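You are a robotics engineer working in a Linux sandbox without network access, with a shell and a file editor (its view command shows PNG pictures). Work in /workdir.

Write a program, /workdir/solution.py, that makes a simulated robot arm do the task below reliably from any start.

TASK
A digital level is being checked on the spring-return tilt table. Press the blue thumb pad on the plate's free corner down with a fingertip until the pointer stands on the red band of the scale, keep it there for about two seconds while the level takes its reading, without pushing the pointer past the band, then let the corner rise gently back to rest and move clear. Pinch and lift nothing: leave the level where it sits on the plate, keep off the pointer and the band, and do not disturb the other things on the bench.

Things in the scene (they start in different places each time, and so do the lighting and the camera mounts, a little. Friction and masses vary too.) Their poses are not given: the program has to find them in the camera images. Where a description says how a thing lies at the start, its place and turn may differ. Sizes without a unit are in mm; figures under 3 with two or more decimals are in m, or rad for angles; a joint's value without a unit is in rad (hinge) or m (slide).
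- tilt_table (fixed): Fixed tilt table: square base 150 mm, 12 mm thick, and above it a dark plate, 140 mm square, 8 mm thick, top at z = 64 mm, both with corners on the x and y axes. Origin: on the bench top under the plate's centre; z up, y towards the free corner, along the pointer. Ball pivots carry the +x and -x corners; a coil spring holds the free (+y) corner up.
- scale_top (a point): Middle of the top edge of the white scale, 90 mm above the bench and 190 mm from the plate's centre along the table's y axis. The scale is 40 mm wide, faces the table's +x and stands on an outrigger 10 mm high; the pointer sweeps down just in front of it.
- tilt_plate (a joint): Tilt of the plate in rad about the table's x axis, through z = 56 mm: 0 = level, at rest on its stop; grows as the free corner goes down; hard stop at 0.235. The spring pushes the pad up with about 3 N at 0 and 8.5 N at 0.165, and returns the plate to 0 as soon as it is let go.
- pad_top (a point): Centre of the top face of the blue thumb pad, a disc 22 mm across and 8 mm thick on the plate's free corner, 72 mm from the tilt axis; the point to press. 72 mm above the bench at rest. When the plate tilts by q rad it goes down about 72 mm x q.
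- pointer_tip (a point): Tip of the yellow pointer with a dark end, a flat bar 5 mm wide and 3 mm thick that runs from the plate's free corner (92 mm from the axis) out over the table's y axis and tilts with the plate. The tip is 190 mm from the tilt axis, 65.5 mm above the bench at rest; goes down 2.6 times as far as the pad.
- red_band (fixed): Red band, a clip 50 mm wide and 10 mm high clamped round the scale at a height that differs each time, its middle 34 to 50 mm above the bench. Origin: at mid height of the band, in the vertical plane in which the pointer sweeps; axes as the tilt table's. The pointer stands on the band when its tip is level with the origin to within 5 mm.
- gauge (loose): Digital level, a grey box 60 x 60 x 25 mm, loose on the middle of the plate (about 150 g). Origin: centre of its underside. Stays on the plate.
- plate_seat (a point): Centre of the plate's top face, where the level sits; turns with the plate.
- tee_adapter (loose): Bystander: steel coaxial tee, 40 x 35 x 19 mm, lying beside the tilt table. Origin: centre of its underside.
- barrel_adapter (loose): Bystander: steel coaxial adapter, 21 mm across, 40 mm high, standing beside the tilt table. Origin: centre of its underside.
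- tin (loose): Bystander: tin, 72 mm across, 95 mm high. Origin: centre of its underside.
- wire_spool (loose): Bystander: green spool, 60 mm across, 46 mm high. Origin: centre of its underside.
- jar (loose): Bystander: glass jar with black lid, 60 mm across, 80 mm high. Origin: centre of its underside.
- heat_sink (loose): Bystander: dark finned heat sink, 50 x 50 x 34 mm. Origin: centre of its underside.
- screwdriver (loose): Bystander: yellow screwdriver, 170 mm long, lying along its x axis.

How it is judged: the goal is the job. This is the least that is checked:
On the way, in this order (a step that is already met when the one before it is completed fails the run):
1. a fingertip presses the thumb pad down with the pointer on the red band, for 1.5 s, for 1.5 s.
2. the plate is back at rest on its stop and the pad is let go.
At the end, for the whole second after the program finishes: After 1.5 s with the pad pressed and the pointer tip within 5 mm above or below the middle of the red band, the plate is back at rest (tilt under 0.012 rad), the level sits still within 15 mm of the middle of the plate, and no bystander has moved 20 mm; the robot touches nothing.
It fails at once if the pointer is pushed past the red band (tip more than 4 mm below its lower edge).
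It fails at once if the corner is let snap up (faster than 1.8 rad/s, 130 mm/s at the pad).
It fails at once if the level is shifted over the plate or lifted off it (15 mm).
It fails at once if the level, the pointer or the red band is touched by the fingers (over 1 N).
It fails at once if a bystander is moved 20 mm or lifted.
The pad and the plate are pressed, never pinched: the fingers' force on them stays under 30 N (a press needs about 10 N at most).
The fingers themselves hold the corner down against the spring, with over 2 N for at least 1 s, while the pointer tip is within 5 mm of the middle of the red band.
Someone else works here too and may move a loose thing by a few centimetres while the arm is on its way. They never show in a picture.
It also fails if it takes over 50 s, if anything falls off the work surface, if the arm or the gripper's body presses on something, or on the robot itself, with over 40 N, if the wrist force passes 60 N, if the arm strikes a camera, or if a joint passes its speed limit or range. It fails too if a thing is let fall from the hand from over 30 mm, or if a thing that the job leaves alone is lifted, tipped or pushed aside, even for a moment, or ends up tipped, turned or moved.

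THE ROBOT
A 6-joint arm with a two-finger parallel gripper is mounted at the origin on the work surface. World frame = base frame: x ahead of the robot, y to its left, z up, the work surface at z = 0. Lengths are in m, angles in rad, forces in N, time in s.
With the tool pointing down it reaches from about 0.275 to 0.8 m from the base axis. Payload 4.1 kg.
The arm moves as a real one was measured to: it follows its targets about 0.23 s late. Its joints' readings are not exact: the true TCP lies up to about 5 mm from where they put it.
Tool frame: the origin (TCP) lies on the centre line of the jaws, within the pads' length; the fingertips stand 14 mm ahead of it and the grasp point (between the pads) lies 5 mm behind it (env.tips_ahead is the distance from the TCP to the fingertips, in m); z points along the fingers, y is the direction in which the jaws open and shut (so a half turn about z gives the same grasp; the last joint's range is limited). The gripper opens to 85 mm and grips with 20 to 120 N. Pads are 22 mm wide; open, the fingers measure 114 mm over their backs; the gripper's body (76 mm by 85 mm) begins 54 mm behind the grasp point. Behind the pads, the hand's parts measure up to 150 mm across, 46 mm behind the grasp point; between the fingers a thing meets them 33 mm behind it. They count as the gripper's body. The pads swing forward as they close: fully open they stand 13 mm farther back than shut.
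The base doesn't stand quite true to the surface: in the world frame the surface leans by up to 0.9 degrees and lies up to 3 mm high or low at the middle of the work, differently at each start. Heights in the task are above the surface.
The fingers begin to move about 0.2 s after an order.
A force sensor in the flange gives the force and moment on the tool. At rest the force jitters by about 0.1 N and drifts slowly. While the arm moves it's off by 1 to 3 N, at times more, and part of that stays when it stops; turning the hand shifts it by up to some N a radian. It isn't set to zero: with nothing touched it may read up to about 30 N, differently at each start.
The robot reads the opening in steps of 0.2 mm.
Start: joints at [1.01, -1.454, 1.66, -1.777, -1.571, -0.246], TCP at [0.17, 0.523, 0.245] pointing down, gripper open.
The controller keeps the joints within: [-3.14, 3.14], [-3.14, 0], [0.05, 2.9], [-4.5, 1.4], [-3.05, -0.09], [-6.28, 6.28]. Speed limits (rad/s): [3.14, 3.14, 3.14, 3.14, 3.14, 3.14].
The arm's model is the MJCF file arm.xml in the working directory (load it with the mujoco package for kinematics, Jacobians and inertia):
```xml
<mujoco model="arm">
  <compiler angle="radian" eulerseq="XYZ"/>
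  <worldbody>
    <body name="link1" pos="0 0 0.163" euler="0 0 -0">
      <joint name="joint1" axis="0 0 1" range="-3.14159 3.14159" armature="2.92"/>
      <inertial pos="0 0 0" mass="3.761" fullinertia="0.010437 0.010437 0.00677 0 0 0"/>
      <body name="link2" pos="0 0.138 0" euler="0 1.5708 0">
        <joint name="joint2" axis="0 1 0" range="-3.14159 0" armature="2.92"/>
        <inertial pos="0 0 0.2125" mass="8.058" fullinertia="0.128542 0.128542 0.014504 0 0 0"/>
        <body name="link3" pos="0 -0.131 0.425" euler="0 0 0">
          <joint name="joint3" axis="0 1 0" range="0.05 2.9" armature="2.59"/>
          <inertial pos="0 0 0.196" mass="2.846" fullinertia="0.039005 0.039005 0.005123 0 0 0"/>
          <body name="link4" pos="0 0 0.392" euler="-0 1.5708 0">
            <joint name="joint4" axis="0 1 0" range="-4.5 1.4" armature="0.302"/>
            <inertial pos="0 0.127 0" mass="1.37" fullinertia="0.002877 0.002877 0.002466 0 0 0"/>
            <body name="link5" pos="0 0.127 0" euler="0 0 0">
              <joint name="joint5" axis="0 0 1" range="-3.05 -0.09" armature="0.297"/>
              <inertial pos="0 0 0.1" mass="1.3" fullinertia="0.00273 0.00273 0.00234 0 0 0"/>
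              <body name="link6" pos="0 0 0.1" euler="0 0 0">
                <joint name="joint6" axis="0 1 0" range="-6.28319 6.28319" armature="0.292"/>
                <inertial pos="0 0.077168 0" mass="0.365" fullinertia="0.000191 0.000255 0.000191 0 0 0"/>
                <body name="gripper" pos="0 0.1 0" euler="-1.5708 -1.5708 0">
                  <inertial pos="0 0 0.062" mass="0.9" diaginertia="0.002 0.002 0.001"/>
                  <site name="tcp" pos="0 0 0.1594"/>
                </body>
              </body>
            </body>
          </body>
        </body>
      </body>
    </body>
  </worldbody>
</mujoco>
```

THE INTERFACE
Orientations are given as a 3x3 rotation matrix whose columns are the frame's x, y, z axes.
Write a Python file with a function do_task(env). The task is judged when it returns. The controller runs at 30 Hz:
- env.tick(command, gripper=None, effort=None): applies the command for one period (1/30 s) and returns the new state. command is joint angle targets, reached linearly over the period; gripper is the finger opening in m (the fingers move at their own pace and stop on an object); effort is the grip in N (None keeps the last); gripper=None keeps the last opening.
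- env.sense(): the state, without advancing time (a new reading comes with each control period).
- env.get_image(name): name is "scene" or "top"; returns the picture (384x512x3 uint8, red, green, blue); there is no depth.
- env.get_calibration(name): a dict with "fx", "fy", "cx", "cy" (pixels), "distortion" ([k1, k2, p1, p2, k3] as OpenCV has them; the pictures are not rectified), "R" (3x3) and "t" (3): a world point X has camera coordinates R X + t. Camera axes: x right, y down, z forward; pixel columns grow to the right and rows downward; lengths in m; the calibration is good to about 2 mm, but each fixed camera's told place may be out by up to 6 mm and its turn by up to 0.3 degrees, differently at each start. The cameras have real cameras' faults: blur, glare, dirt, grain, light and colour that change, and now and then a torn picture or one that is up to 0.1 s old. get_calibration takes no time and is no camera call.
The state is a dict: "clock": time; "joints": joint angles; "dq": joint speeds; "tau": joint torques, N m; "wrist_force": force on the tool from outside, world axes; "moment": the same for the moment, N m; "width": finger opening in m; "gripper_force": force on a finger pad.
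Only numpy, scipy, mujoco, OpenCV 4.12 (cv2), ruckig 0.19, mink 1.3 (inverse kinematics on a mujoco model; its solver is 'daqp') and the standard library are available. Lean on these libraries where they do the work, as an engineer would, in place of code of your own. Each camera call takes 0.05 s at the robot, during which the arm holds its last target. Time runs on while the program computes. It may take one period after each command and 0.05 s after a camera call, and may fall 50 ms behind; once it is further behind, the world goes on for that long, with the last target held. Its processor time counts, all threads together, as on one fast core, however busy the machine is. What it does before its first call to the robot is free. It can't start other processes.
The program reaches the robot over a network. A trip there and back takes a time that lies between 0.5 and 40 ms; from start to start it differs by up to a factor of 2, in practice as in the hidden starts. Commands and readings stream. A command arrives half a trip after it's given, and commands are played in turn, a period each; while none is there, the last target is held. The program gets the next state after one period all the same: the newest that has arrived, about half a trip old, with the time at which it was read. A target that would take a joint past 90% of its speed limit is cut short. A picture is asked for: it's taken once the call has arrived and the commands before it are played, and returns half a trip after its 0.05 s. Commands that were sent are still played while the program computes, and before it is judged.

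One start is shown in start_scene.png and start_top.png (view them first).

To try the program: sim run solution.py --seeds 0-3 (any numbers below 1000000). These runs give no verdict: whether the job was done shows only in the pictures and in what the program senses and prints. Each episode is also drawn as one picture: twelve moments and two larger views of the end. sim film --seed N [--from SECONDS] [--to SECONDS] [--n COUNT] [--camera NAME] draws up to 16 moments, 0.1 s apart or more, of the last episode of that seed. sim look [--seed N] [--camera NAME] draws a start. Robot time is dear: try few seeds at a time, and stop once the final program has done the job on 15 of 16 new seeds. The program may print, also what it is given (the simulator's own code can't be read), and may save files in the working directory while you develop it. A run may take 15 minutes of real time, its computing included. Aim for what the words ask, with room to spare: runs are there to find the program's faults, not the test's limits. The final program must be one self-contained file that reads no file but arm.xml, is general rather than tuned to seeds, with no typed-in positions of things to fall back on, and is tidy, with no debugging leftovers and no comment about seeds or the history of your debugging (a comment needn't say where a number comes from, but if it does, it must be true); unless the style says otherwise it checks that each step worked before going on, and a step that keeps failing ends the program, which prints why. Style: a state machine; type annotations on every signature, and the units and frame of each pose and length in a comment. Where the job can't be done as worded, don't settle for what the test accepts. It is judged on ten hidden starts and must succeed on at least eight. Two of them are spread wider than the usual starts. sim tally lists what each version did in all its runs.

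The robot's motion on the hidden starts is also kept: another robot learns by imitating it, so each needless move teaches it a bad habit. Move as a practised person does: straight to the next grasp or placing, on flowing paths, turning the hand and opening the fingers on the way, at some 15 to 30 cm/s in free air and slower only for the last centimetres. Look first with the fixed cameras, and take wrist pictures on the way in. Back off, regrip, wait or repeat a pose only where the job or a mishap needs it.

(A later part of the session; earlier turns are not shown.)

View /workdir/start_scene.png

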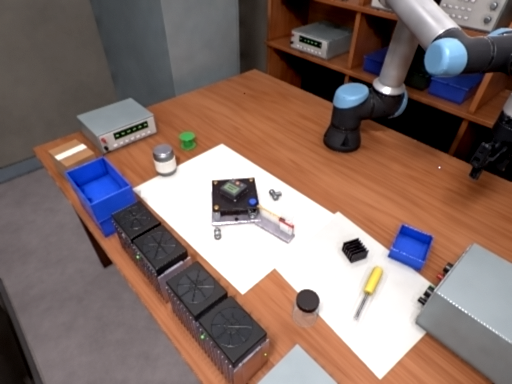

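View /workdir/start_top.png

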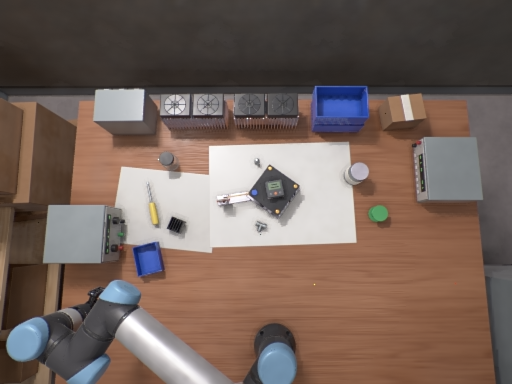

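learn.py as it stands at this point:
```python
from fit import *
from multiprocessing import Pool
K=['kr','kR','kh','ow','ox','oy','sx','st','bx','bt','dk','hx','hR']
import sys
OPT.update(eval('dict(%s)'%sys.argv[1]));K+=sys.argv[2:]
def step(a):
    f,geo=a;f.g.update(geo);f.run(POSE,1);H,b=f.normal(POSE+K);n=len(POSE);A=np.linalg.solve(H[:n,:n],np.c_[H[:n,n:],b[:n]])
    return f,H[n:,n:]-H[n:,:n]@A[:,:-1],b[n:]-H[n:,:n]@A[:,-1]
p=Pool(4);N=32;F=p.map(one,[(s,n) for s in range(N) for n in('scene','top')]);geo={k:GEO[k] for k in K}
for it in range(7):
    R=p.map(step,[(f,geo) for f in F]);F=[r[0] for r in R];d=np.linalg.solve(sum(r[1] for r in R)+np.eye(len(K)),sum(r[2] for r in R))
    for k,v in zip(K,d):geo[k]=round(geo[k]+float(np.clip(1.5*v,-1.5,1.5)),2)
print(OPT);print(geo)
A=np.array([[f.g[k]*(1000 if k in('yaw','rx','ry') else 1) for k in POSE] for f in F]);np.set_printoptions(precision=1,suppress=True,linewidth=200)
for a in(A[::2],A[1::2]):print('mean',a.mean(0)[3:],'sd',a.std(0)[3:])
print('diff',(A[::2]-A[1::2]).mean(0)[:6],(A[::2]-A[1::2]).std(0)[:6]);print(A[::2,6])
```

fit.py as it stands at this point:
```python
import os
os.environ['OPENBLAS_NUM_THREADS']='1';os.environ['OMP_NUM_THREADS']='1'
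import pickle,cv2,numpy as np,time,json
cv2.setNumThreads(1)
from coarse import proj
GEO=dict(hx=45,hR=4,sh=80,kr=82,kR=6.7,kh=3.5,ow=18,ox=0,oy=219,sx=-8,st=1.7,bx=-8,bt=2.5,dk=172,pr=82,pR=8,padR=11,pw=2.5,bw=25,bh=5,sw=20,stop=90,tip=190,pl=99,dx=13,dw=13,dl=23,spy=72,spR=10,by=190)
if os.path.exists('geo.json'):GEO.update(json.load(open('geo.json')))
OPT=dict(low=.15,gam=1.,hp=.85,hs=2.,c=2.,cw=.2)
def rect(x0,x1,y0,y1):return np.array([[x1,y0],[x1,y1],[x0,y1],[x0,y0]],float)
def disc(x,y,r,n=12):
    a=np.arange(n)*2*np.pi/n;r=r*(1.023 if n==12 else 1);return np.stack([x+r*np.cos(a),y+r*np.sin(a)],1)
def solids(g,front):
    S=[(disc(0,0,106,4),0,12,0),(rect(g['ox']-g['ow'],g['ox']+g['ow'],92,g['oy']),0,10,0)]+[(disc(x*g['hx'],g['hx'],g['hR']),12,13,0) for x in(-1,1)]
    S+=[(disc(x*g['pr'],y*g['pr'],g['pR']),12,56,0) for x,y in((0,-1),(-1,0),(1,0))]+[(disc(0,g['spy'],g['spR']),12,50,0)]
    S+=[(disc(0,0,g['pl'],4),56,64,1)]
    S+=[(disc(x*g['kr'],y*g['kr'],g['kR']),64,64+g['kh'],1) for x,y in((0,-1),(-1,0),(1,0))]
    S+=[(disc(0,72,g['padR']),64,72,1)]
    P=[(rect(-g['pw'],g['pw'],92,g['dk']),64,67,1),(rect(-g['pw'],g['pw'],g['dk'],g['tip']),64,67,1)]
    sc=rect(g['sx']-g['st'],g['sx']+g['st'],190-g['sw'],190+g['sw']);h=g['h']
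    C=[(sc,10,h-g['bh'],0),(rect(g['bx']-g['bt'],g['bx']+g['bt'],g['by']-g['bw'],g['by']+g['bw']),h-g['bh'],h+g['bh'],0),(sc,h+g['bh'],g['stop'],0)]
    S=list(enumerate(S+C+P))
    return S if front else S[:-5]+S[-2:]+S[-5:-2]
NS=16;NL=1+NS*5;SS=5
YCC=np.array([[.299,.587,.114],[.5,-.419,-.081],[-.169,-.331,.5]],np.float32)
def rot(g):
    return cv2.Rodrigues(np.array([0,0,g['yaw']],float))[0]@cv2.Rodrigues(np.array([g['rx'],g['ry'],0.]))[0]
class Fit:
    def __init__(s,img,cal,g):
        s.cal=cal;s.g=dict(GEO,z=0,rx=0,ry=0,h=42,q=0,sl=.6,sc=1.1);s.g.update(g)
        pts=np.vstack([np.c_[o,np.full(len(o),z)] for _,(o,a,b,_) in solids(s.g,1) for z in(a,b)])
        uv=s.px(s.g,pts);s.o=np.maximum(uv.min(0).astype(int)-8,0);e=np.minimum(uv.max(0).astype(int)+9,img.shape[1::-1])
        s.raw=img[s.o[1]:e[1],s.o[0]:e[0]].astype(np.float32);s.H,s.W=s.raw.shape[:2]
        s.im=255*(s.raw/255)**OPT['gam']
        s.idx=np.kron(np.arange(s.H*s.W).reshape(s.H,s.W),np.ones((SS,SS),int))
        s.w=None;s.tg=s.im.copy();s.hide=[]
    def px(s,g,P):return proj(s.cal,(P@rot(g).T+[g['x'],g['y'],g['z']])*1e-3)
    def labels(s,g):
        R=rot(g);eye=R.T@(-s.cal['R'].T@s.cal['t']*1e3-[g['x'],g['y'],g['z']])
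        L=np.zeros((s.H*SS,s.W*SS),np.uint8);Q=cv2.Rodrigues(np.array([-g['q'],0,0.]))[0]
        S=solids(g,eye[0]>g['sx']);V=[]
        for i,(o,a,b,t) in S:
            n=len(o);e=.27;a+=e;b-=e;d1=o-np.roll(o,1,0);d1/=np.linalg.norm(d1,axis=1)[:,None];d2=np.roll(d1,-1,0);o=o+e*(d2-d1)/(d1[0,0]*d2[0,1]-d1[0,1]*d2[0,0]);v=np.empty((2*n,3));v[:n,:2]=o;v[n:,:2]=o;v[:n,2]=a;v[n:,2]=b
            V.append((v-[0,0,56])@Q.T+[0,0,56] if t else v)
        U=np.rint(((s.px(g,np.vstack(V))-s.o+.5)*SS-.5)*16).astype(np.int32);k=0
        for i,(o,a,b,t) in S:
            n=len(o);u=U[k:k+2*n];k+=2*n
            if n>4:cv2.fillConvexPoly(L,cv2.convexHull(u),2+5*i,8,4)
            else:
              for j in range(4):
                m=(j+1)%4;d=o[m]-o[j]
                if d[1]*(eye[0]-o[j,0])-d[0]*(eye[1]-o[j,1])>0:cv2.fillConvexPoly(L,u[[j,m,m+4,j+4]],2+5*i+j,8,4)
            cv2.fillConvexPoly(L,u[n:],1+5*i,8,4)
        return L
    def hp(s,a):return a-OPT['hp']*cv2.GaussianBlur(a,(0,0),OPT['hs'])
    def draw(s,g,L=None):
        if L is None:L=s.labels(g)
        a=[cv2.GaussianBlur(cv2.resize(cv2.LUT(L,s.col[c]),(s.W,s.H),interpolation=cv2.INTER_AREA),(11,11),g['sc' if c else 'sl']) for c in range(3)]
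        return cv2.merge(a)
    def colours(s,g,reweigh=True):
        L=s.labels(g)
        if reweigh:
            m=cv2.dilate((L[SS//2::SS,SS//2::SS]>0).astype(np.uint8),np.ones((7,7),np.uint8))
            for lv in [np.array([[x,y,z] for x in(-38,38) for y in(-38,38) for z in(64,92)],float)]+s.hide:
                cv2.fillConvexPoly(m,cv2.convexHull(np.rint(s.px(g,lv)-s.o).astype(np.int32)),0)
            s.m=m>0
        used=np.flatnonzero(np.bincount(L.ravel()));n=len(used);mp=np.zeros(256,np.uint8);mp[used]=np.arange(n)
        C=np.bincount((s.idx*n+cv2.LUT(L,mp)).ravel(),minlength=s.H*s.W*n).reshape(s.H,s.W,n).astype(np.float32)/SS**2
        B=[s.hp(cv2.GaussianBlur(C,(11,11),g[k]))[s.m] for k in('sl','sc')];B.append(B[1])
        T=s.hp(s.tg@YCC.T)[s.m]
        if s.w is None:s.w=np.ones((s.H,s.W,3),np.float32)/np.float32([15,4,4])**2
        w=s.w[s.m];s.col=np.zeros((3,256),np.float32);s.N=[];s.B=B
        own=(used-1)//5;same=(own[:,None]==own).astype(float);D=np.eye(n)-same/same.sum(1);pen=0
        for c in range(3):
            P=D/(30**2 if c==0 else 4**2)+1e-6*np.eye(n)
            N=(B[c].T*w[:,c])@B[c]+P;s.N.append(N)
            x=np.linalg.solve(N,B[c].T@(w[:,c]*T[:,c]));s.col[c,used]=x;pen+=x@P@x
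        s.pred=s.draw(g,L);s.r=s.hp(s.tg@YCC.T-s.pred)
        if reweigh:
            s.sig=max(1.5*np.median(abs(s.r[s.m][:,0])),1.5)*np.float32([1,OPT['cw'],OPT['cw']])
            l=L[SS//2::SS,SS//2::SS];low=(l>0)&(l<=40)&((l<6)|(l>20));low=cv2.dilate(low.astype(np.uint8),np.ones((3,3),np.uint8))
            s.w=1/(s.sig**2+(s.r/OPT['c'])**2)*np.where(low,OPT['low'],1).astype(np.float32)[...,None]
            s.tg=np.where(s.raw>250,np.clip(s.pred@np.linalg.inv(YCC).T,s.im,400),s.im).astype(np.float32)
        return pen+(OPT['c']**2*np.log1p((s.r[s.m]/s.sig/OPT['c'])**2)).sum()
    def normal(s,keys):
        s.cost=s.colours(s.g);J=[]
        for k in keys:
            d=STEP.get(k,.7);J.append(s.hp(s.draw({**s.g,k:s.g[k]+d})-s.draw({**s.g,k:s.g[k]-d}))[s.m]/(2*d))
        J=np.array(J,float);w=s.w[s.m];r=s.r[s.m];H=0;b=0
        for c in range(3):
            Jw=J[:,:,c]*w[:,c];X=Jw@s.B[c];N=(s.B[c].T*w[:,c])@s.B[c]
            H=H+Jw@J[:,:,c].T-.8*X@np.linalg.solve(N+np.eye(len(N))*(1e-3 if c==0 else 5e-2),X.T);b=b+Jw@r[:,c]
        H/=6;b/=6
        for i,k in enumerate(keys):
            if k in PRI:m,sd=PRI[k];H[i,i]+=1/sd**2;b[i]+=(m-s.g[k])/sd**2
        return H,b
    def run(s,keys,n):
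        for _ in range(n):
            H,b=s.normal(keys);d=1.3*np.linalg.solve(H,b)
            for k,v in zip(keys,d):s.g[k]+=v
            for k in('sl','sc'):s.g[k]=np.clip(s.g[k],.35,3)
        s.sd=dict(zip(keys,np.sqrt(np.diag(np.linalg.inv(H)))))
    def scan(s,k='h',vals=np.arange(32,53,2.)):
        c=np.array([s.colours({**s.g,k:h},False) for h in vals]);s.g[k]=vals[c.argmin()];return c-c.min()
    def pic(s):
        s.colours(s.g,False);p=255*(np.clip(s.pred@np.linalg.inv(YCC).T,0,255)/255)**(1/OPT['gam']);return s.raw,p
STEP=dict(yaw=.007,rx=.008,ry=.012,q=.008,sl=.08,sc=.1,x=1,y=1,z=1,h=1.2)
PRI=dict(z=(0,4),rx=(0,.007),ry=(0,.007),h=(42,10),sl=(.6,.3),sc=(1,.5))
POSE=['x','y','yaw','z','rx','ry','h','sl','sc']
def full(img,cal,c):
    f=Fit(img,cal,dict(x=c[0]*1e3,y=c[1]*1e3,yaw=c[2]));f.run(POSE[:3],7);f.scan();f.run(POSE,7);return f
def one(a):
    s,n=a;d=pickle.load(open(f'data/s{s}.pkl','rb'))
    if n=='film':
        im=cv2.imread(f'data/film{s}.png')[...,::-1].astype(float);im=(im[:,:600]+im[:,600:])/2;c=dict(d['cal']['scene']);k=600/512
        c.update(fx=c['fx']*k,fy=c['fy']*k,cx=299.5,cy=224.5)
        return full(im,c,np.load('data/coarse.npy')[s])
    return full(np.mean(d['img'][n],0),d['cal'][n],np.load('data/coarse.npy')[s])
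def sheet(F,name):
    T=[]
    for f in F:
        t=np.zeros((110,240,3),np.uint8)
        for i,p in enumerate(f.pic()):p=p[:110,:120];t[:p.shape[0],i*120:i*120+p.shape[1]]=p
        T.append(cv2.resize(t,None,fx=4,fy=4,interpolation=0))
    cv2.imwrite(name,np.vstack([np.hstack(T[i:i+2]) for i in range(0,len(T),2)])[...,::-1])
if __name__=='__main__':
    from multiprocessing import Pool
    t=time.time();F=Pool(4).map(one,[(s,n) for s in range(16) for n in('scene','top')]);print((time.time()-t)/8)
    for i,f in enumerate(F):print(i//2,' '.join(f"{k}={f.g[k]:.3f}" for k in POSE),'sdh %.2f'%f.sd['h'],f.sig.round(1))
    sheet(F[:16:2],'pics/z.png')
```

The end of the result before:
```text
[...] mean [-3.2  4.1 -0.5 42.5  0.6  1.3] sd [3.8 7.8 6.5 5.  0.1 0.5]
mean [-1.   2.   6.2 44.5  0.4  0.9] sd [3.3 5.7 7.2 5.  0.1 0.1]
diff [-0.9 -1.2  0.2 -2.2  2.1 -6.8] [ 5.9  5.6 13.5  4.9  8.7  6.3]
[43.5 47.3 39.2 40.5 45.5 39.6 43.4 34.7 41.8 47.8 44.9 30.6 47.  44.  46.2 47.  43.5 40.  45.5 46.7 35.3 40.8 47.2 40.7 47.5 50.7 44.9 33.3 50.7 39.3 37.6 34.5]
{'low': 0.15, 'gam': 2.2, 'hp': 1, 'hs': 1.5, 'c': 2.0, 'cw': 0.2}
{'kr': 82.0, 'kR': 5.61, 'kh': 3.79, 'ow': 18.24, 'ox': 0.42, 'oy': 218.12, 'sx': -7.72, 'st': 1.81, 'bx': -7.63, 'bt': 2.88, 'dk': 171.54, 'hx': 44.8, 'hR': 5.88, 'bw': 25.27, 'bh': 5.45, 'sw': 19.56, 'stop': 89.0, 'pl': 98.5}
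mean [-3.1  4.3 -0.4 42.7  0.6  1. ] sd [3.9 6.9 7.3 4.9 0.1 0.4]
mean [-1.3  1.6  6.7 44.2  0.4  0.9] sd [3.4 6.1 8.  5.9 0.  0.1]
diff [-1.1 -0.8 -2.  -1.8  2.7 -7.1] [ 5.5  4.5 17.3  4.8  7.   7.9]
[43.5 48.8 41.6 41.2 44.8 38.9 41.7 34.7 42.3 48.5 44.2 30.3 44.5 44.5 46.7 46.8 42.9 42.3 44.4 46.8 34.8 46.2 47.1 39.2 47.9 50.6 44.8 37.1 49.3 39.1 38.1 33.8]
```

```bash
cd /workdir; echo '{"kr":82,"kR":6.1,"kh":3.2,"ow":18,"ox":0,"oy":218,"sx":-7.8,"st":2,"bx":-7.8,"bt":2.8,"dk":172,"hx":44.5,"hR":5.9}' > geo.json; sed -i 's/gam=1\.,/gam=1.6,/' fit.py
cat > ev.py <<'E'
from fit import *
from multiprocessing import Pool
import sys
OPT.update(eval('dict(%s)'%sys.argv[1]))
F=Pool(4).map(one,[(s,n) for s in range(32) for n in('scene','top')])
for s in range(32):print('%2d'%s,' | '.join(' '.join(f"{f.g[k]*(1000 if k in('yaw','rx','ry') else 1):6.1f}" for k in POSE[:7])+' %.1f %.1f sd %.1f'%(f.g['sl'],f.g['sc'],f.sd['h']) for f in F[2*s:2*s+2]))
T=[]
for s in (11,27,21,2,0,28,8,16):
    f=F[2*s];u,v=(f.px(f.g,np.array([0,180,45.]))-f.o).astype(int)+20
    r=[cv2.resize(np.pad(p,((20,20),(20,20),(0,0)))[v-22:v+22,u-12:u+12],None,fx=10,fy=10,interpolation=0) for p in f.pic()]
    r+=[np.repeat(np.clip(100+6*(p@YCC[1]),0,255)[...,None],3,2) for p in r]
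    T.append(np.hstack(r).astype(np.uint8))
cv2.imwrite('pics/z.png',np.vstack([np.hstack(T[i:i+2]) for i in range(0,8,2)])[...,::-1])
E
python ev.py ""
```

View /workdir/pics/z.png

```text
 0  454.8  -21.1 -487.5    0.8    4.1   -1.0   43.6 0.7 1.6 sd 1.5 |  468.4  -15.9 -489.1    0.4    0.4    0.7   45.8 0.5 1.0 sd 5.6
 1  614.2  -71.3  452.6   -8.0    7.5    1.4   47.4 0.6 1.7 sd 0.6 |  607.4  -62.6  447.4   -5.8   13.1   14.8   55.9 0.5 1.0 sd 2.0
 2  488.2  -77.0 -410.1   -6.1   18.8    6.7   40.1 0.7 1.4 sd 1.3 |  494.2  -86.0 -412.5   -2.2    3.1    1.8   39.6 0.5 1.0 sd 3.0
 3  506.0 -186.3   85.3   -5.2    7.3  -13.2   41.1 0.7 1.8 sd 0.5 |  504.4 -190.3   81.0   -4.1    7.4   -5.4   40.1 0.5 0.9 sd 1.6
 4  523.1   51.0 -419.1    0.6    1.7    3.4   47.5 0.6 1.6 sd 1.3 |  523.5   52.7 -424.2   -2.3   -4.4    6.6   45.7 0.5 1.0 sd 2.9
 5  584.0  -76.9 -208.8   -3.0    8.8    1.2   41.7 0.6 1.6 sd 1.2 |  580.8  -74.8 -223.7   -6.8   -1.8    1.6   41.8 0.5 1.0 sd 1.6
 6  624.5 -100.7 -123.6   -1.5    8.5   -2.0   44.2 0.6 2.0 sd 1.1 |  618.4 -102.0 -121.9   -0.2    0.0   12.1   48.5 0.5 1.0 sd 1.5
 7  458.3   13.4 -270.5   -3.2   13.5    0.5   34.3 0.6 1.9 sd 0.7 |  463.1   11.9 -273.1   -2.3   13.0    4.2   36.7 0.4 1.0 sd 2.7
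 8  515.0  -37.6  213.8    2.9   -1.8    0.8   41.9 0.6 1.2 sd 0.8 |  521.3  -38.7  283.6   -0.9    2.2    1.9   45.8 0.5 1.0 sd 2.6
 9  608.1 -145.1  279.8   -4.3    5.6    1.6   48.4 0.6 1.1 sd 0.5 |  617.0 -148.0  273.6   -5.7   -0.7   10.6   48.7 0.4 1.0 sd 1.5
10  631.4 -190.7 -353.9    0.9   11.4   -4.3   45.3 0.7 1.5 sd 2.1 |  627.2 -199.6 -355.9   -4.5    4.4    8.6   47.7 0.5 1.0 sd 1.6
11  500.6  -17.8 -470.6   -5.2    7.9   -5.0   31.3 0.5 1.6 sd 1.5 |  496.3  -13.0 -469.2    1.3   -1.7   -2.7   47.1 0.6 1.0 sd 1.3
12  552.0   65.7 -327.4   -1.1    9.6   -8.4   46.7 0.6 1.8 sd 1.2 |  549.2   65.6 -324.3   -1.1   -3.6    1.5   48.2 0.4 1.0 sd 2.1
13  551.2  -60.1 -238.7   -4.5    5.1    4.4   44.5 0.6 1.4 sd 0.8 |  560.3  -56.0 -242.4   -0.5    0.8    5.5   46.9 0.5 1.0 sd 3.2
14  628.1  -32.1  358.7   -4.2    8.8   -7.8   46.4 0.6 1.7 sd 0.3 |  625.7  -31.7  362.2   -1.9   -4.1    7.1   50.1 0.4 1.1 sd 1.9
15  450.9   55.7 -455.3  -10.7   13.1    8.5   47.3 0.7 1.3 sd 0.9 |  454.0   59.4 -452.8   -2.4   10.1   24.6   47.9 0.4 1.0 sd 2.8
16  621.1    6.8 -153.8   -5.3    2.9   -0.3   45.9 0.6 2.1 sd 1.8 |  617.0   -2.8 -153.0    1.8    8.8    4.7   48.8 0.4 1.0 sd 1.9
17  511.2 -150.8 -125.2   -2.7   14.5   -2.7   39.8 0.7 1.4 sd 0.9 |  499.3 -145.9 -134.4   -4.4    5.3    0.6   46.8 0.5 1.0 sd 2.2
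18  585.2  -93.0 -421.8   -7.5   13.0  -11.4   45.7 0.6 1.4 sd 3.0 |  588.4  -90.0 -422.8   -3.4   13.5    7.6   46.4 0.4 1.1 sd 0.8
19  432.7   16.7 -439.0    2.5   18.6   -1.2   48.1 0.7 1.5 sd 1.5 |  434.7   16.0 -437.0   -4.7   -3.3    1.9   44.3 0.4 1.0 sd 3.3
20  642.6 -120.7   19.0    2.3   -3.2  -11.8   35.9 0.6 1.6 sd 0.8 |  644.0 -121.6   20.2    1.5   -6.3   -3.1   36.2 0.5 1.0 sd 1.1
21  458.2  -10.2 -412.0    1.0   -5.7    7.8   41.6 0.6 2.4 sd 1.2 |  466.2   -2.2 -412.7   -2.9  -10.0   15.8   46.7 0.4 1.0 sd 2.7
22  527.9 -170.2  152.3   -3.6    2.8    6.2   47.3 0.6 1.8 sd 0.5 |  532.5 -175.6  150.5   -0.3    9.3    9.3   47.4 0.5 1.0 sd 4.0
23  631.3  -63.8 -389.5    0.4   -2.9   -4.1   40.1 0.6 1.1 sd 2.4 |  637.5  -70.4 -390.6   -1.7    2.6    6.9   38.1 0.4 1.0 sd 2.2
24  461.3   22.5    9.6   -3.3    9.1   -3.5   48.0 0.7 2.1 sd 0.5 |  457.4   29.7    6.7   -6.0    0.8    8.5   54.7 0.4 1.0 sd 1.4
25  598.2 -189.2 -135.4   -2.2    3.7   12.3   50.6 0.7 1.8 sd 1.3 |  598.3 -188.0 -128.2   -6.0    5.2   22.0   45.4 0.4 1.0 sd 2.1
26  619.3  -44.7  207.6   -4.0    8.3   -6.4   45.4 0.6 1.5 sd 0.7 |  607.0  -53.5  205.4   -6.2    3.7    5.4   49.4 0.5 1.0 sd 2.5
27  651.7   17.3 -176.1   -9.5   31.0   -8.3   32.3 0.5 1.2 sd 0.6 |  656.6   15.0 -175.1    2.0    1.2   -2.1   37.7 0.5 1.0 sd 2.8
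28  479.3   52.4 -468.1   -3.1    9.0    0.6   49.7 0.6 1.6 sd 1.3 |  478.3   51.4 -461.4   -0.4   -6.0    8.5   51.6 0.4 1.0 sd 4.8
29  518.1  -29.5 -235.3   -3.5  -11.4   -2.0   40.0 0.6 2.2 sd 0.6 |  514.9  -23.5 -232.3   -3.8  -10.0   12.3   36.5 0.5 1.0 sd 2.7
30  632.0 -127.2   90.4   -0.9   -4.3  -13.3   39.1 0.5 1.8 sd 0.9 |  627.2 -129.3   92.8   -1.4   -2.5   -1.1   44.4 0.4 1.0 sd 3.0
31  553.6 -197.7  -25.7   -3.2    1.5  -11.8   35.7 0.6 1.2 sd 1.3 |  563.9 -188.1  -30.4    0.7    7.3   -9.7   39.5 0.4 1.0 sd 1.3
```

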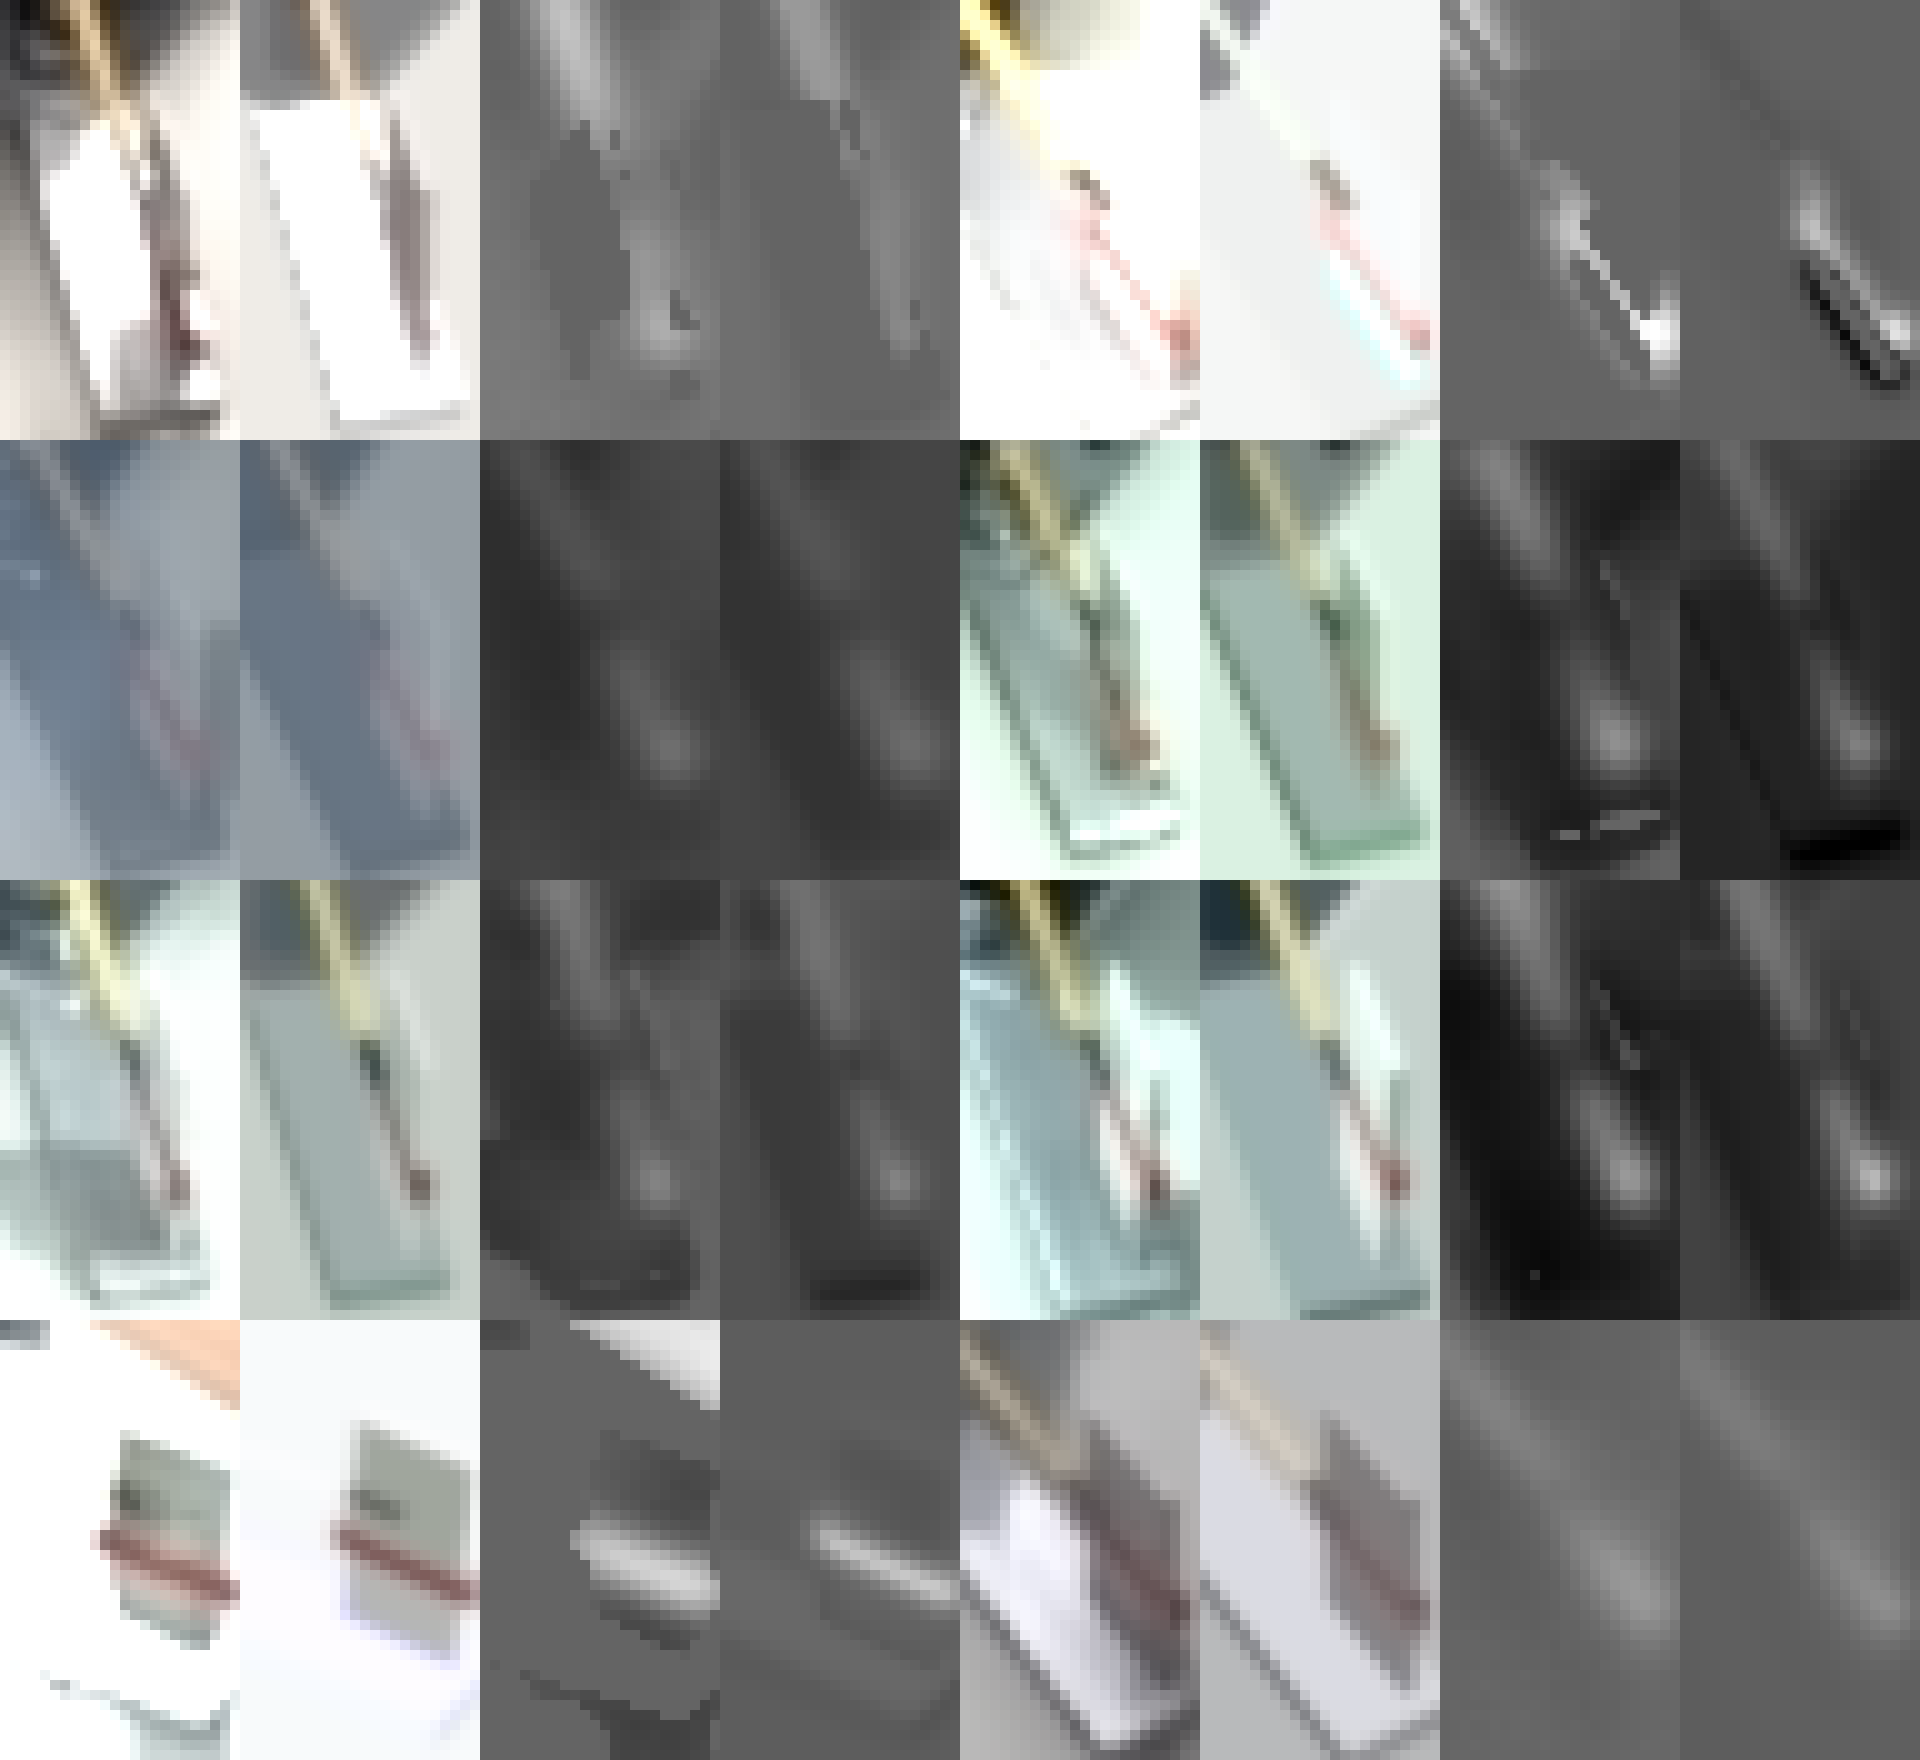

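```bash
cd /workdir; python - <<'E'
t=open('fit.py').read()
t=t.replace("s.im=255*(s.raw/255)**OPT['gam']","""s.im=s.raw@YCC.T;Y=s.im[...,0].copy();s.sat=s.raw.max(2)>252;ok=~s.sat
        A=np.stack([Y[ok],np.ones(ok.sum())],1);C=s.im[ok][:,1:];w=1/(1+(np.linalg.norm(C,axis=1)/10)**2)
        for _ in range(5):
            x=np.linalg.lstsq(A*w[:,None],C*w[:,None],rcond=None)[0];w=1/np.sqrt(1+(np.linalg.norm(C-A@x,axis=1)/2)**2)
        s.im[...,1:]-=Y[...,None]*x[0]+x[1];s.im[Y>252,1:]=0;s.im[...,0]=255*(Y/255)**OPT['gam'];s.white=Y>249;s.pri=dict(PRI)""")
t=t.replace("s.tg@YCC.T","s.tg")
t=t.replace("s.tg=np.where(s.raw>250,np.clip(s.pred@np.linalg.inv(YCC).T,s.im,400),s.im).astype(np.float32)","s.tg[...,0]=np.where(s.white,np.clip(s.pred[...,0],s.im[...,0],400),s.im[...,0]);s.w[s.sat,1:]*=.2")
t=t.replace("P=D/(30**2 if c==0 else 4**2)+1e-6*np.eye(n)","""if c==1:
                own=np.where(np.isin(own,[9,10,11,12,14,16]),own,-1);same=(own[:,None]==own).astype(float);D=(np.eye(n)-same/same.sum(1))/np.where(own<0,1.,8.)**2
            P=D/(30**2 if c==0 else 1)+1e-6*np.eye(n)""")
t=t.replace("s.r/OPT['c']","s.r/CC()").replace("OPT['c']**2*np.log1p((s.r[s.m]/s.sig/OPT['c'])**2)","CC()**2*np.log1p((s.r[s.m]/s.sig/CC())**2)")
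t=t.replace("class Fit","def CC():return np.float32([OPT['c'],OPT['cc'],OPT['cc']])\nclass Fit").replace("cw=.2","cw=.12,cc=4")
t=t.replace("if k in PRI:m,sd=PRI[k]","if k in s.pri:m,sd=s.pri[k]").replace("sc=1.1)","sc=1.4)").replace("sc=(1,.5)","sc=(1.4,.4)")
t=t.replace("p=255*(np.clip(s.pred@np.linalg.inv(YCC).T,0,255)/255)**(1/OPT['gam']);","p=s.pred.copy();p[...,0]=255*(np.clip(p[...,0],0,255)/255)**(1/OPT['gam']);p=np.clip(p@np.linalg.inv(YCC).T,0,255);")
a=t.index("def full");b=t.index("def sheet")
t=t[:a]+'''def full(img,cal,c,top=None):
    f=Fit(img,cal,dict(x=c[0]*1e3,y=c[1]*1e3,yaw=c[2] if top is None else top.g['yaw']))
    if top:f.pri['yaw']=(top.g['yaw'],.005)
    f.run(POSE[:3],6);f.scan();f.run(POSE,4);f.scan();f.run(POSE,4);return f
def one(a):
    s,n=a;d=pickle.load(open(f'data/s{s}.pkl','rb'));c0=np.load('data/coarse.npy')[s]
    top=full(np.mean(d['img']['top'],0),d['cal']['top'],c0)
    if n=='top':return top
    if n=='film':
        im=cv2.imread(f'data/film{s}.png')[...,::-1].astype(float);im=cv2.resize((im[:,:600]+im[:,600:])/2,(512,384),interpolation=cv2.INTER_CUBIC).clip(0,255)
    else:im=np.mean(d['img'][n],0)
    return full(im,d['cal']['scene'],c0,top)
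'''+t[b:]
open('fit.py','w').write(t)
E
for s in $(seq 16 31); do p=$(sim film --seed $s --n 2 | awk '{print $2}'); mv $p data/film$s.png; done
sed -i "s/for n in('scene','top')/for n in('scene','film','top')/; s/F\[2\*s:2\*s+2\]/F[3*s:3*s+3]/; s/f=F\[2\*s\]/f=F[3*s]/" ev.py
python ev.py ""; python learn.py "" bw bh sw stop pl; python learn.py gam=2.2 by tip
```

```text
 0  453.6  -22.1 -488.1   -0.5    2.0    0.3   44.2 0.7 2.2 sd 1.5 |  450.8  -25.1 -493.3   -6.2   15.4   -0.3   45.8 0.8 1.8 sd 1.7 |  468.5  -16.0 -488.8    0.3    1.1   -0.3   41.7 0.5 1.2 sd 3.2
 1  613.8  -71.5  452.6   -8.5    9.6    0.5   47.6 0.6 2.2 sd 0.6 |  603.3  -83.2  450.1  -22.6    9.1   -2.5   48.7 0.6 1.7 sd 0.5 |  605.8  -61.5  449.4   -0.1   26.0   17.9   53.8 0.5 1.2 sd 1.3
 2  487.8  -76.8 -412.9   -6.2   21.8    9.3   37.3 0.7 2.1 sd 1.1 |  482.9  -83.0 -412.5  -14.9   32.4    5.3   36.0 0.7 1.8 sd 1.1 |  494.8  -85.6 -410.2   -3.1   13.7   -0.7   38.9 0.5 1.2 sd 2.3
 3  506.0 -185.8   83.7   -4.5    6.3   -6.5   41.3 0.7 2.1 sd 0.4 |  503.1 -186.4   75.5   -7.9    7.9   -4.3   42.2 0.8 1.7 sd 0.6 |  504.0 -190.1   81.9   -3.2    6.7    0.5   47.5 0.5 1.1 sd 1.3
 4  523.8   52.0 -419.7    1.4    4.5    3.8   46.5 0.6 2.2 sd 1.2 |  514.6   41.2 -419.9  -10.2    3.7    2.0   46.4 0.7 1.8 sd 1.2 |  523.7   52.5 -424.7   -3.1   -7.1    6.8   50.0 0.5 1.2 sd 2.1
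 5  584.2  -76.2 -211.1   -2.4   10.0    0.2   42.3 0.6 2.1 sd 1.1 |  577.1  -83.1 -215.9  -12.5   20.5   -1.4   42.7 0.7 1.8 sd 1.0 |  579.8  -74.9 -224.8   -3.9  -10.3    8.6   43.1 0.5 1.1 sd 1.4
 6  623.9 -102.2 -122.9   -2.8    7.2    0.2   45.1 0.6 2.2 sd 0.9 |  616.0 -109.7 -125.5  -13.1   13.3    0.8   46.0 0.6 1.8 sd 1.0 |  617.7 -101.6 -123.5    1.1    3.1   20.6   46.3 0.5 1.2 sd 1.3
 7  458.1   13.4 -272.2   -3.3   14.7    4.8   33.7 0.6 2.1 sd 0.6 |  448.4    2.2 -274.1  -16.5   20.0    2.4   33.1 0.7 1.7 sd 0.7 |  463.1   10.7 -273.0   -4.1   -7.1    5.7   56.6 0.4 1.2 sd 2.3
 8  522.8  -38.0  290.3   -3.1    5.3   10.1   39.1 0.6 2.2 sd 0.6 |  519.8  -42.9  286.1   -8.9    1.1   -7.5   42.3 0.6 1.9 sd 0.7 |  520.8  -38.4  282.9   -0.4    8.4    7.4   40.1 0.5 1.1 sd 2.4
 9  608.0 -146.0  280.4   -4.5    2.5   -2.1   48.4 0.6 2.1 sd 0.4 |  600.4 -153.0  276.4  -13.6    8.9   -4.0   48.4 0.7 1.7 sd 0.5 |  616.4 -148.3  274.1   -4.3   -6.6   17.4   48.2 0.4 1.2 sd 1.6
10  632.7 -189.0 -353.5    3.0   11.5  -10.0   46.9 0.7 2.4 sd 1.6 |  624.7 -197.0 -357.4   -8.6   17.2   -9.9   48.1 0.8 1.9 sd 1.3 |  627.1 -199.7 -356.5   -5.8    4.2   14.5   45.9 0.5 1.1 sd 1.3
11  502.0  -16.2 -470.2   -3.8   11.5   -4.8   32.6 0.5 2.2 sd 1.6 |  496.8  -22.1 -473.0  -12.0   22.6   -5.3   31.4 0.6 1.8 sd 2.0 |  497.2  -14.3 -471.7   -0.7    3.1  -12.7   31.6 0.6 0.4 sd 0.5
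12  548.6   61.3 -320.9   -6.0    3.4   -5.5   44.3 0.5 2.2 sd 1.2 |  542.2   53.7 -323.2  -14.9   12.7   -4.9   43.3 0.6 1.9 sd 1.4 |  548.4   65.3 -325.1    0.9   -7.4    8.0   48.6 0.4 1.2 sd 2.8
13  551.7  -58.9 -239.2   -3.5    7.3    4.4   44.3 0.6 2.2 sd 0.8 |  544.6  -65.5 -243.5  -12.5   14.0    1.4   46.0 0.6 1.8 sd 0.9 |  560.2  -56.4 -242.3    0.0   -4.1    6.1   49.0 0.5 1.2 sd 2.3
14  628.0  -32.3  359.8   -4.3    7.7   -8.0   46.7 0.6 2.1 sd 0.3 |  621.2  -39.3  356.5  -13.3   13.4  -11.2   46.4 0.7 1.8 sd 0.5 |  626.3  -31.5  362.5   -2.7   -2.8    1.3   45.4 0.4 1.2 sd 1.3
15  454.2   58.7 -457.1   -6.6   18.5    7.6   45.8 0.7 2.2 sd 0.9 |  445.7   48.6 -455.0  -19.6   23.6    3.0   45.3 0.7 1.9 sd 1.1 |  454.6   59.5 -451.8   -5.8   12.8   21.3   56.8 0.4 1.2 sd 2.7
16  620.8    6.3 -153.4   -5.9    1.6   -1.0   46.7 0.6 2.3 sd 1.6 |  613.8   -0.8 -156.8  -14.5    7.9   -2.6   48.2 0.6 1.9 sd 1.1 |  616.8   -2.9 -153.5    2.4    7.1    5.8   48.4 0.4 1.2 sd 1.5
17  513.0 -147.1 -129.7    1.0   14.5    3.8   40.2 0.7 2.4 sd 0.9 |  504.6 -156.2 -132.5  -10.9   12.1   -1.2   42.8 0.7 1.8 sd 0.9 |  499.6 -145.9 -133.7   -5.3    9.9   -1.4   43.7 0.5 1.1 sd 2.0
18  587.1  -89.9 -421.1   -4.7   13.9  -10.3   47.4 0.6 2.2 sd 1.8 |  580.3  -96.2 -424.5  -14.1   25.8   -9.2   46.7 0.6 1.9 sd 1.5 |  588.6  -90.2 -419.8   -2.9   12.5    7.0   45.5 0.4 1.3 sd 1.1
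19  429.0   13.4 -437.6   -1.2   11.3   -0.2   48.3 0.6 2.3 sd 1.5 |  421.7    4.4 -436.9  -11.8   15.2   -2.4   48.3 0.7 1.9 sd 1.3 |  434.3   16.1 -436.4   -3.3   -4.1    7.8   46.6 0.4 1.1 sd 3.5
20  642.3 -121.4   19.2    1.5   -3.3  -12.1   35.7 0.6 2.0 sd 0.8 |  636.7 -124.4   14.7   -5.6    8.5  -12.2   35.7 0.6 1.8 sd 1.0 |  644.0 -121.4   19.8    1.2   -3.3    0.9   31.5 0.5 1.1 sd 0.6
21  460.1   -8.6 -411.8    2.3   -0.1    4.4   41.6 0.6 2.2 sd 0.9 |  453.7  -15.2 -413.3   -7.7   12.9    9.5   40.4 0.7 1.8 sd 0.7 |  466.8   -1.6 -411.0   -1.9   -1.9   13.6   47.0 0.4 1.2 sd 2.1
22  528.1 -169.8  150.0   -3.2    6.2    6.8   47.4 0.7 2.2 sd 0.5 |  521.3 -178.1  150.7  -12.5    5.6   -5.0   47.2 0.7 1.7 sd 0.6 |  532.8 -175.8  151.0   -1.2    9.8    8.7   46.5 0.5 1.1 sd 3.6
23  632.5  -61.6 -389.3    2.1    3.2   -4.8   39.4 0.6 2.2 sd 1.4 |  625.2  -68.6 -390.4   -7.3   13.5   -3.7   39.3 0.6 1.9 sd 1.2 |  636.7  -69.7 -391.4    1.0    5.8    8.8   35.4 0.4 1.1 sd 1.7
24  460.7   21.9   11.2   -3.9    6.8   -2.8   48.5 0.7 2.1 sd 0.4 |  455.3   14.9    7.7  -12.5   15.9   -9.7   48.6 0.8 1.7 sd 0.5 |  457.9   29.6    7.7   -6.9   -0.5    7.5   55.6 0.4 1.0 sd 1.3
25  598.0 -190.0 -133.4   -2.9    2.2   12.2   50.2 0.7 2.2 sd 1.2 |  590.2 -198.1 -131.1  -13.8   12.8    5.5   49.8 0.7 1.8 sd 1.2 |  598.7 -188.1 -127.9   -7.5    8.6   17.1   51.0 0.4 1.2 sd 1.7
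26  618.1  -46.5  214.1   -6.1    2.6   -6.0   45.0 0.6 2.2 sd 0.7 |  610.0  -54.7  208.0  -16.6   12.0   -8.2   45.4 0.7 1.7 sd 0.6 |  607.0  -53.3  205.8   -5.9    4.7    6.6   43.3 0.5 1.1 sd 2.0
27  649.9   14.3 -175.4  -13.0   23.5   -7.1   33.2 0.4 2.5 sd 0.7 |  645.5   11.6 -177.4  -14.6   23.6   -5.4   33.6 0.6 1.9 sd 0.8 |  656.5   14.9 -175.4    1.6    1.6   -1.8   35.7 0.5 1.2 sd 2.3
28  479.5   52.6 -467.1   -3.0   12.0    3.3   47.9 0.6 2.1 sd 1.3 |  473.5   45.3 -464.7  -10.8   17.2    5.8   47.3 0.7 1.8 sd 1.3 |  478.5   51.7 -461.3   -1.2   -3.3    5.8   57.9 0.4 1.1 sd 3.3
29  518.3  -29.3 -235.2   -3.3  -12.2   -3.0   40.1 0.6 2.3 sd 0.6 |  513.2  -33.8 -243.5  -10.8    8.2   -1.3   40.2 0.6 1.7 sd 0.5 |  515.6  -22.9 -231.3   -2.8   -2.7    5.5   36.9 0.5 1.2 sd 2.9
30  632.5 -125.6   89.4    0.3   -1.3  -10.6   39.3 0.5 2.2 sd 0.8 |  626.6 -129.2   84.8   -6.1   11.5  -14.2   39.5 0.6 1.8 sd 0.8 |  627.0 -128.8   95.0   -2.1    8.4    2.7   45.1 0.4 1.2 sd 1.9
31  553.2 -197.9  -28.1   -3.4    2.0   -9.7   35.4 0.6 2.1 sd 1.3 |  549.5 -197.7  -32.1   -8.0   18.0  -12.3   35.2 0.7 1.7 sd 1.1 |  563.8 -188.2  -31.1    0.4    8.8   -5.8   38.6 0.4 1.1 sd 1.0
{'low': 0.15, 'gam': 1.6, 'hp': 0.85, 'hs': 2.0, 'c': 2.0, 'cw': 0.12, 'cc': 4}
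{'kr': 81.96, 'kR': 6.78, 'kh': 3.62, 'ow': 18.11, 'ox': 0.4, 'oy': 217.98, 'sx': -7.66, 'st': 1.88, 'bx': -7.85, 'bt': 2.83, 'dk': 171.76, 'hx': 44.68, 'hR': 6.09, 'bw': 24.82, 'bh': 5.3, 'sw': 19.5, 'stop': 88.91, 'pl': 98.19}
mean [-2.7  6.6 -0.2 42.4  0.6  2.2] sd [4.1 7.1 6.5 5.  0.1 0.1]
mean [-1.3  2.3  6.  45.1  0.4  1.1] sd [3.4 6.5 7.2 5.8 0.  0.1]
diff [-0.2 -0.1  1.1 -1.4  4.3 -6.2] [6.  5.4 4.1 5.5 8.7 6.8]
[43.6 47.6 36.1 41.2 45.6 41.8 44.4 33.3 39.2 47.7 46.4 31.7 45.5 43.5 46.2 45.5 45.4 40.3 47.2 47.7 34.2 41.2 47.  38.8 47.9 49.8 44.5 33.4 47.9 39.3 38.5 35.6]
{'low': 0.15, 'gam': 2.2, 'hp': 0.85, 'hs': 2.0, 'c': 2.0, 'cw': 0.12, 'cc': 4}
{'kr': 82.07, 'kR': 6.67, 'kh': 4.68, 'ow': 18.23, 'ox': 0.43, 'oy': 218.04, 'sx': -7.66, 'st': 1.84, 'bx': -7.72, 'bt': 3.07, 'dk': 171.89, 'hx': 44.77, 'hR': 6.6, 'by': 190.34, 'tip': 189.74}
mean [-2.7  6.2  0.9 43.   0.6  2.2] sd [4.  6.4 6.1 5.1 0.1 0.1]
mean [-2.6  2.8  6.9 44.7  0.4  1.1] sd [3.4 6.7 7.2 5.7 0.1 0.1]
diff [-0.4 -0.1  1.4 -0.1  3.4 -5.9] [6.  5.2 4.3 4.8 8.8 7.3]
[44.6 48.  37.2 41.3 45.9 42.2 45.  33.8 39.4 48.  46.8 32.4 46.7 44.5 46.7 46.3 45.6 40.6 48.1 48.  34.4 42.1 47.6 39.6 48.4 50.5 44.8 34.6 48.9 39.6 39.  34.8]
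```

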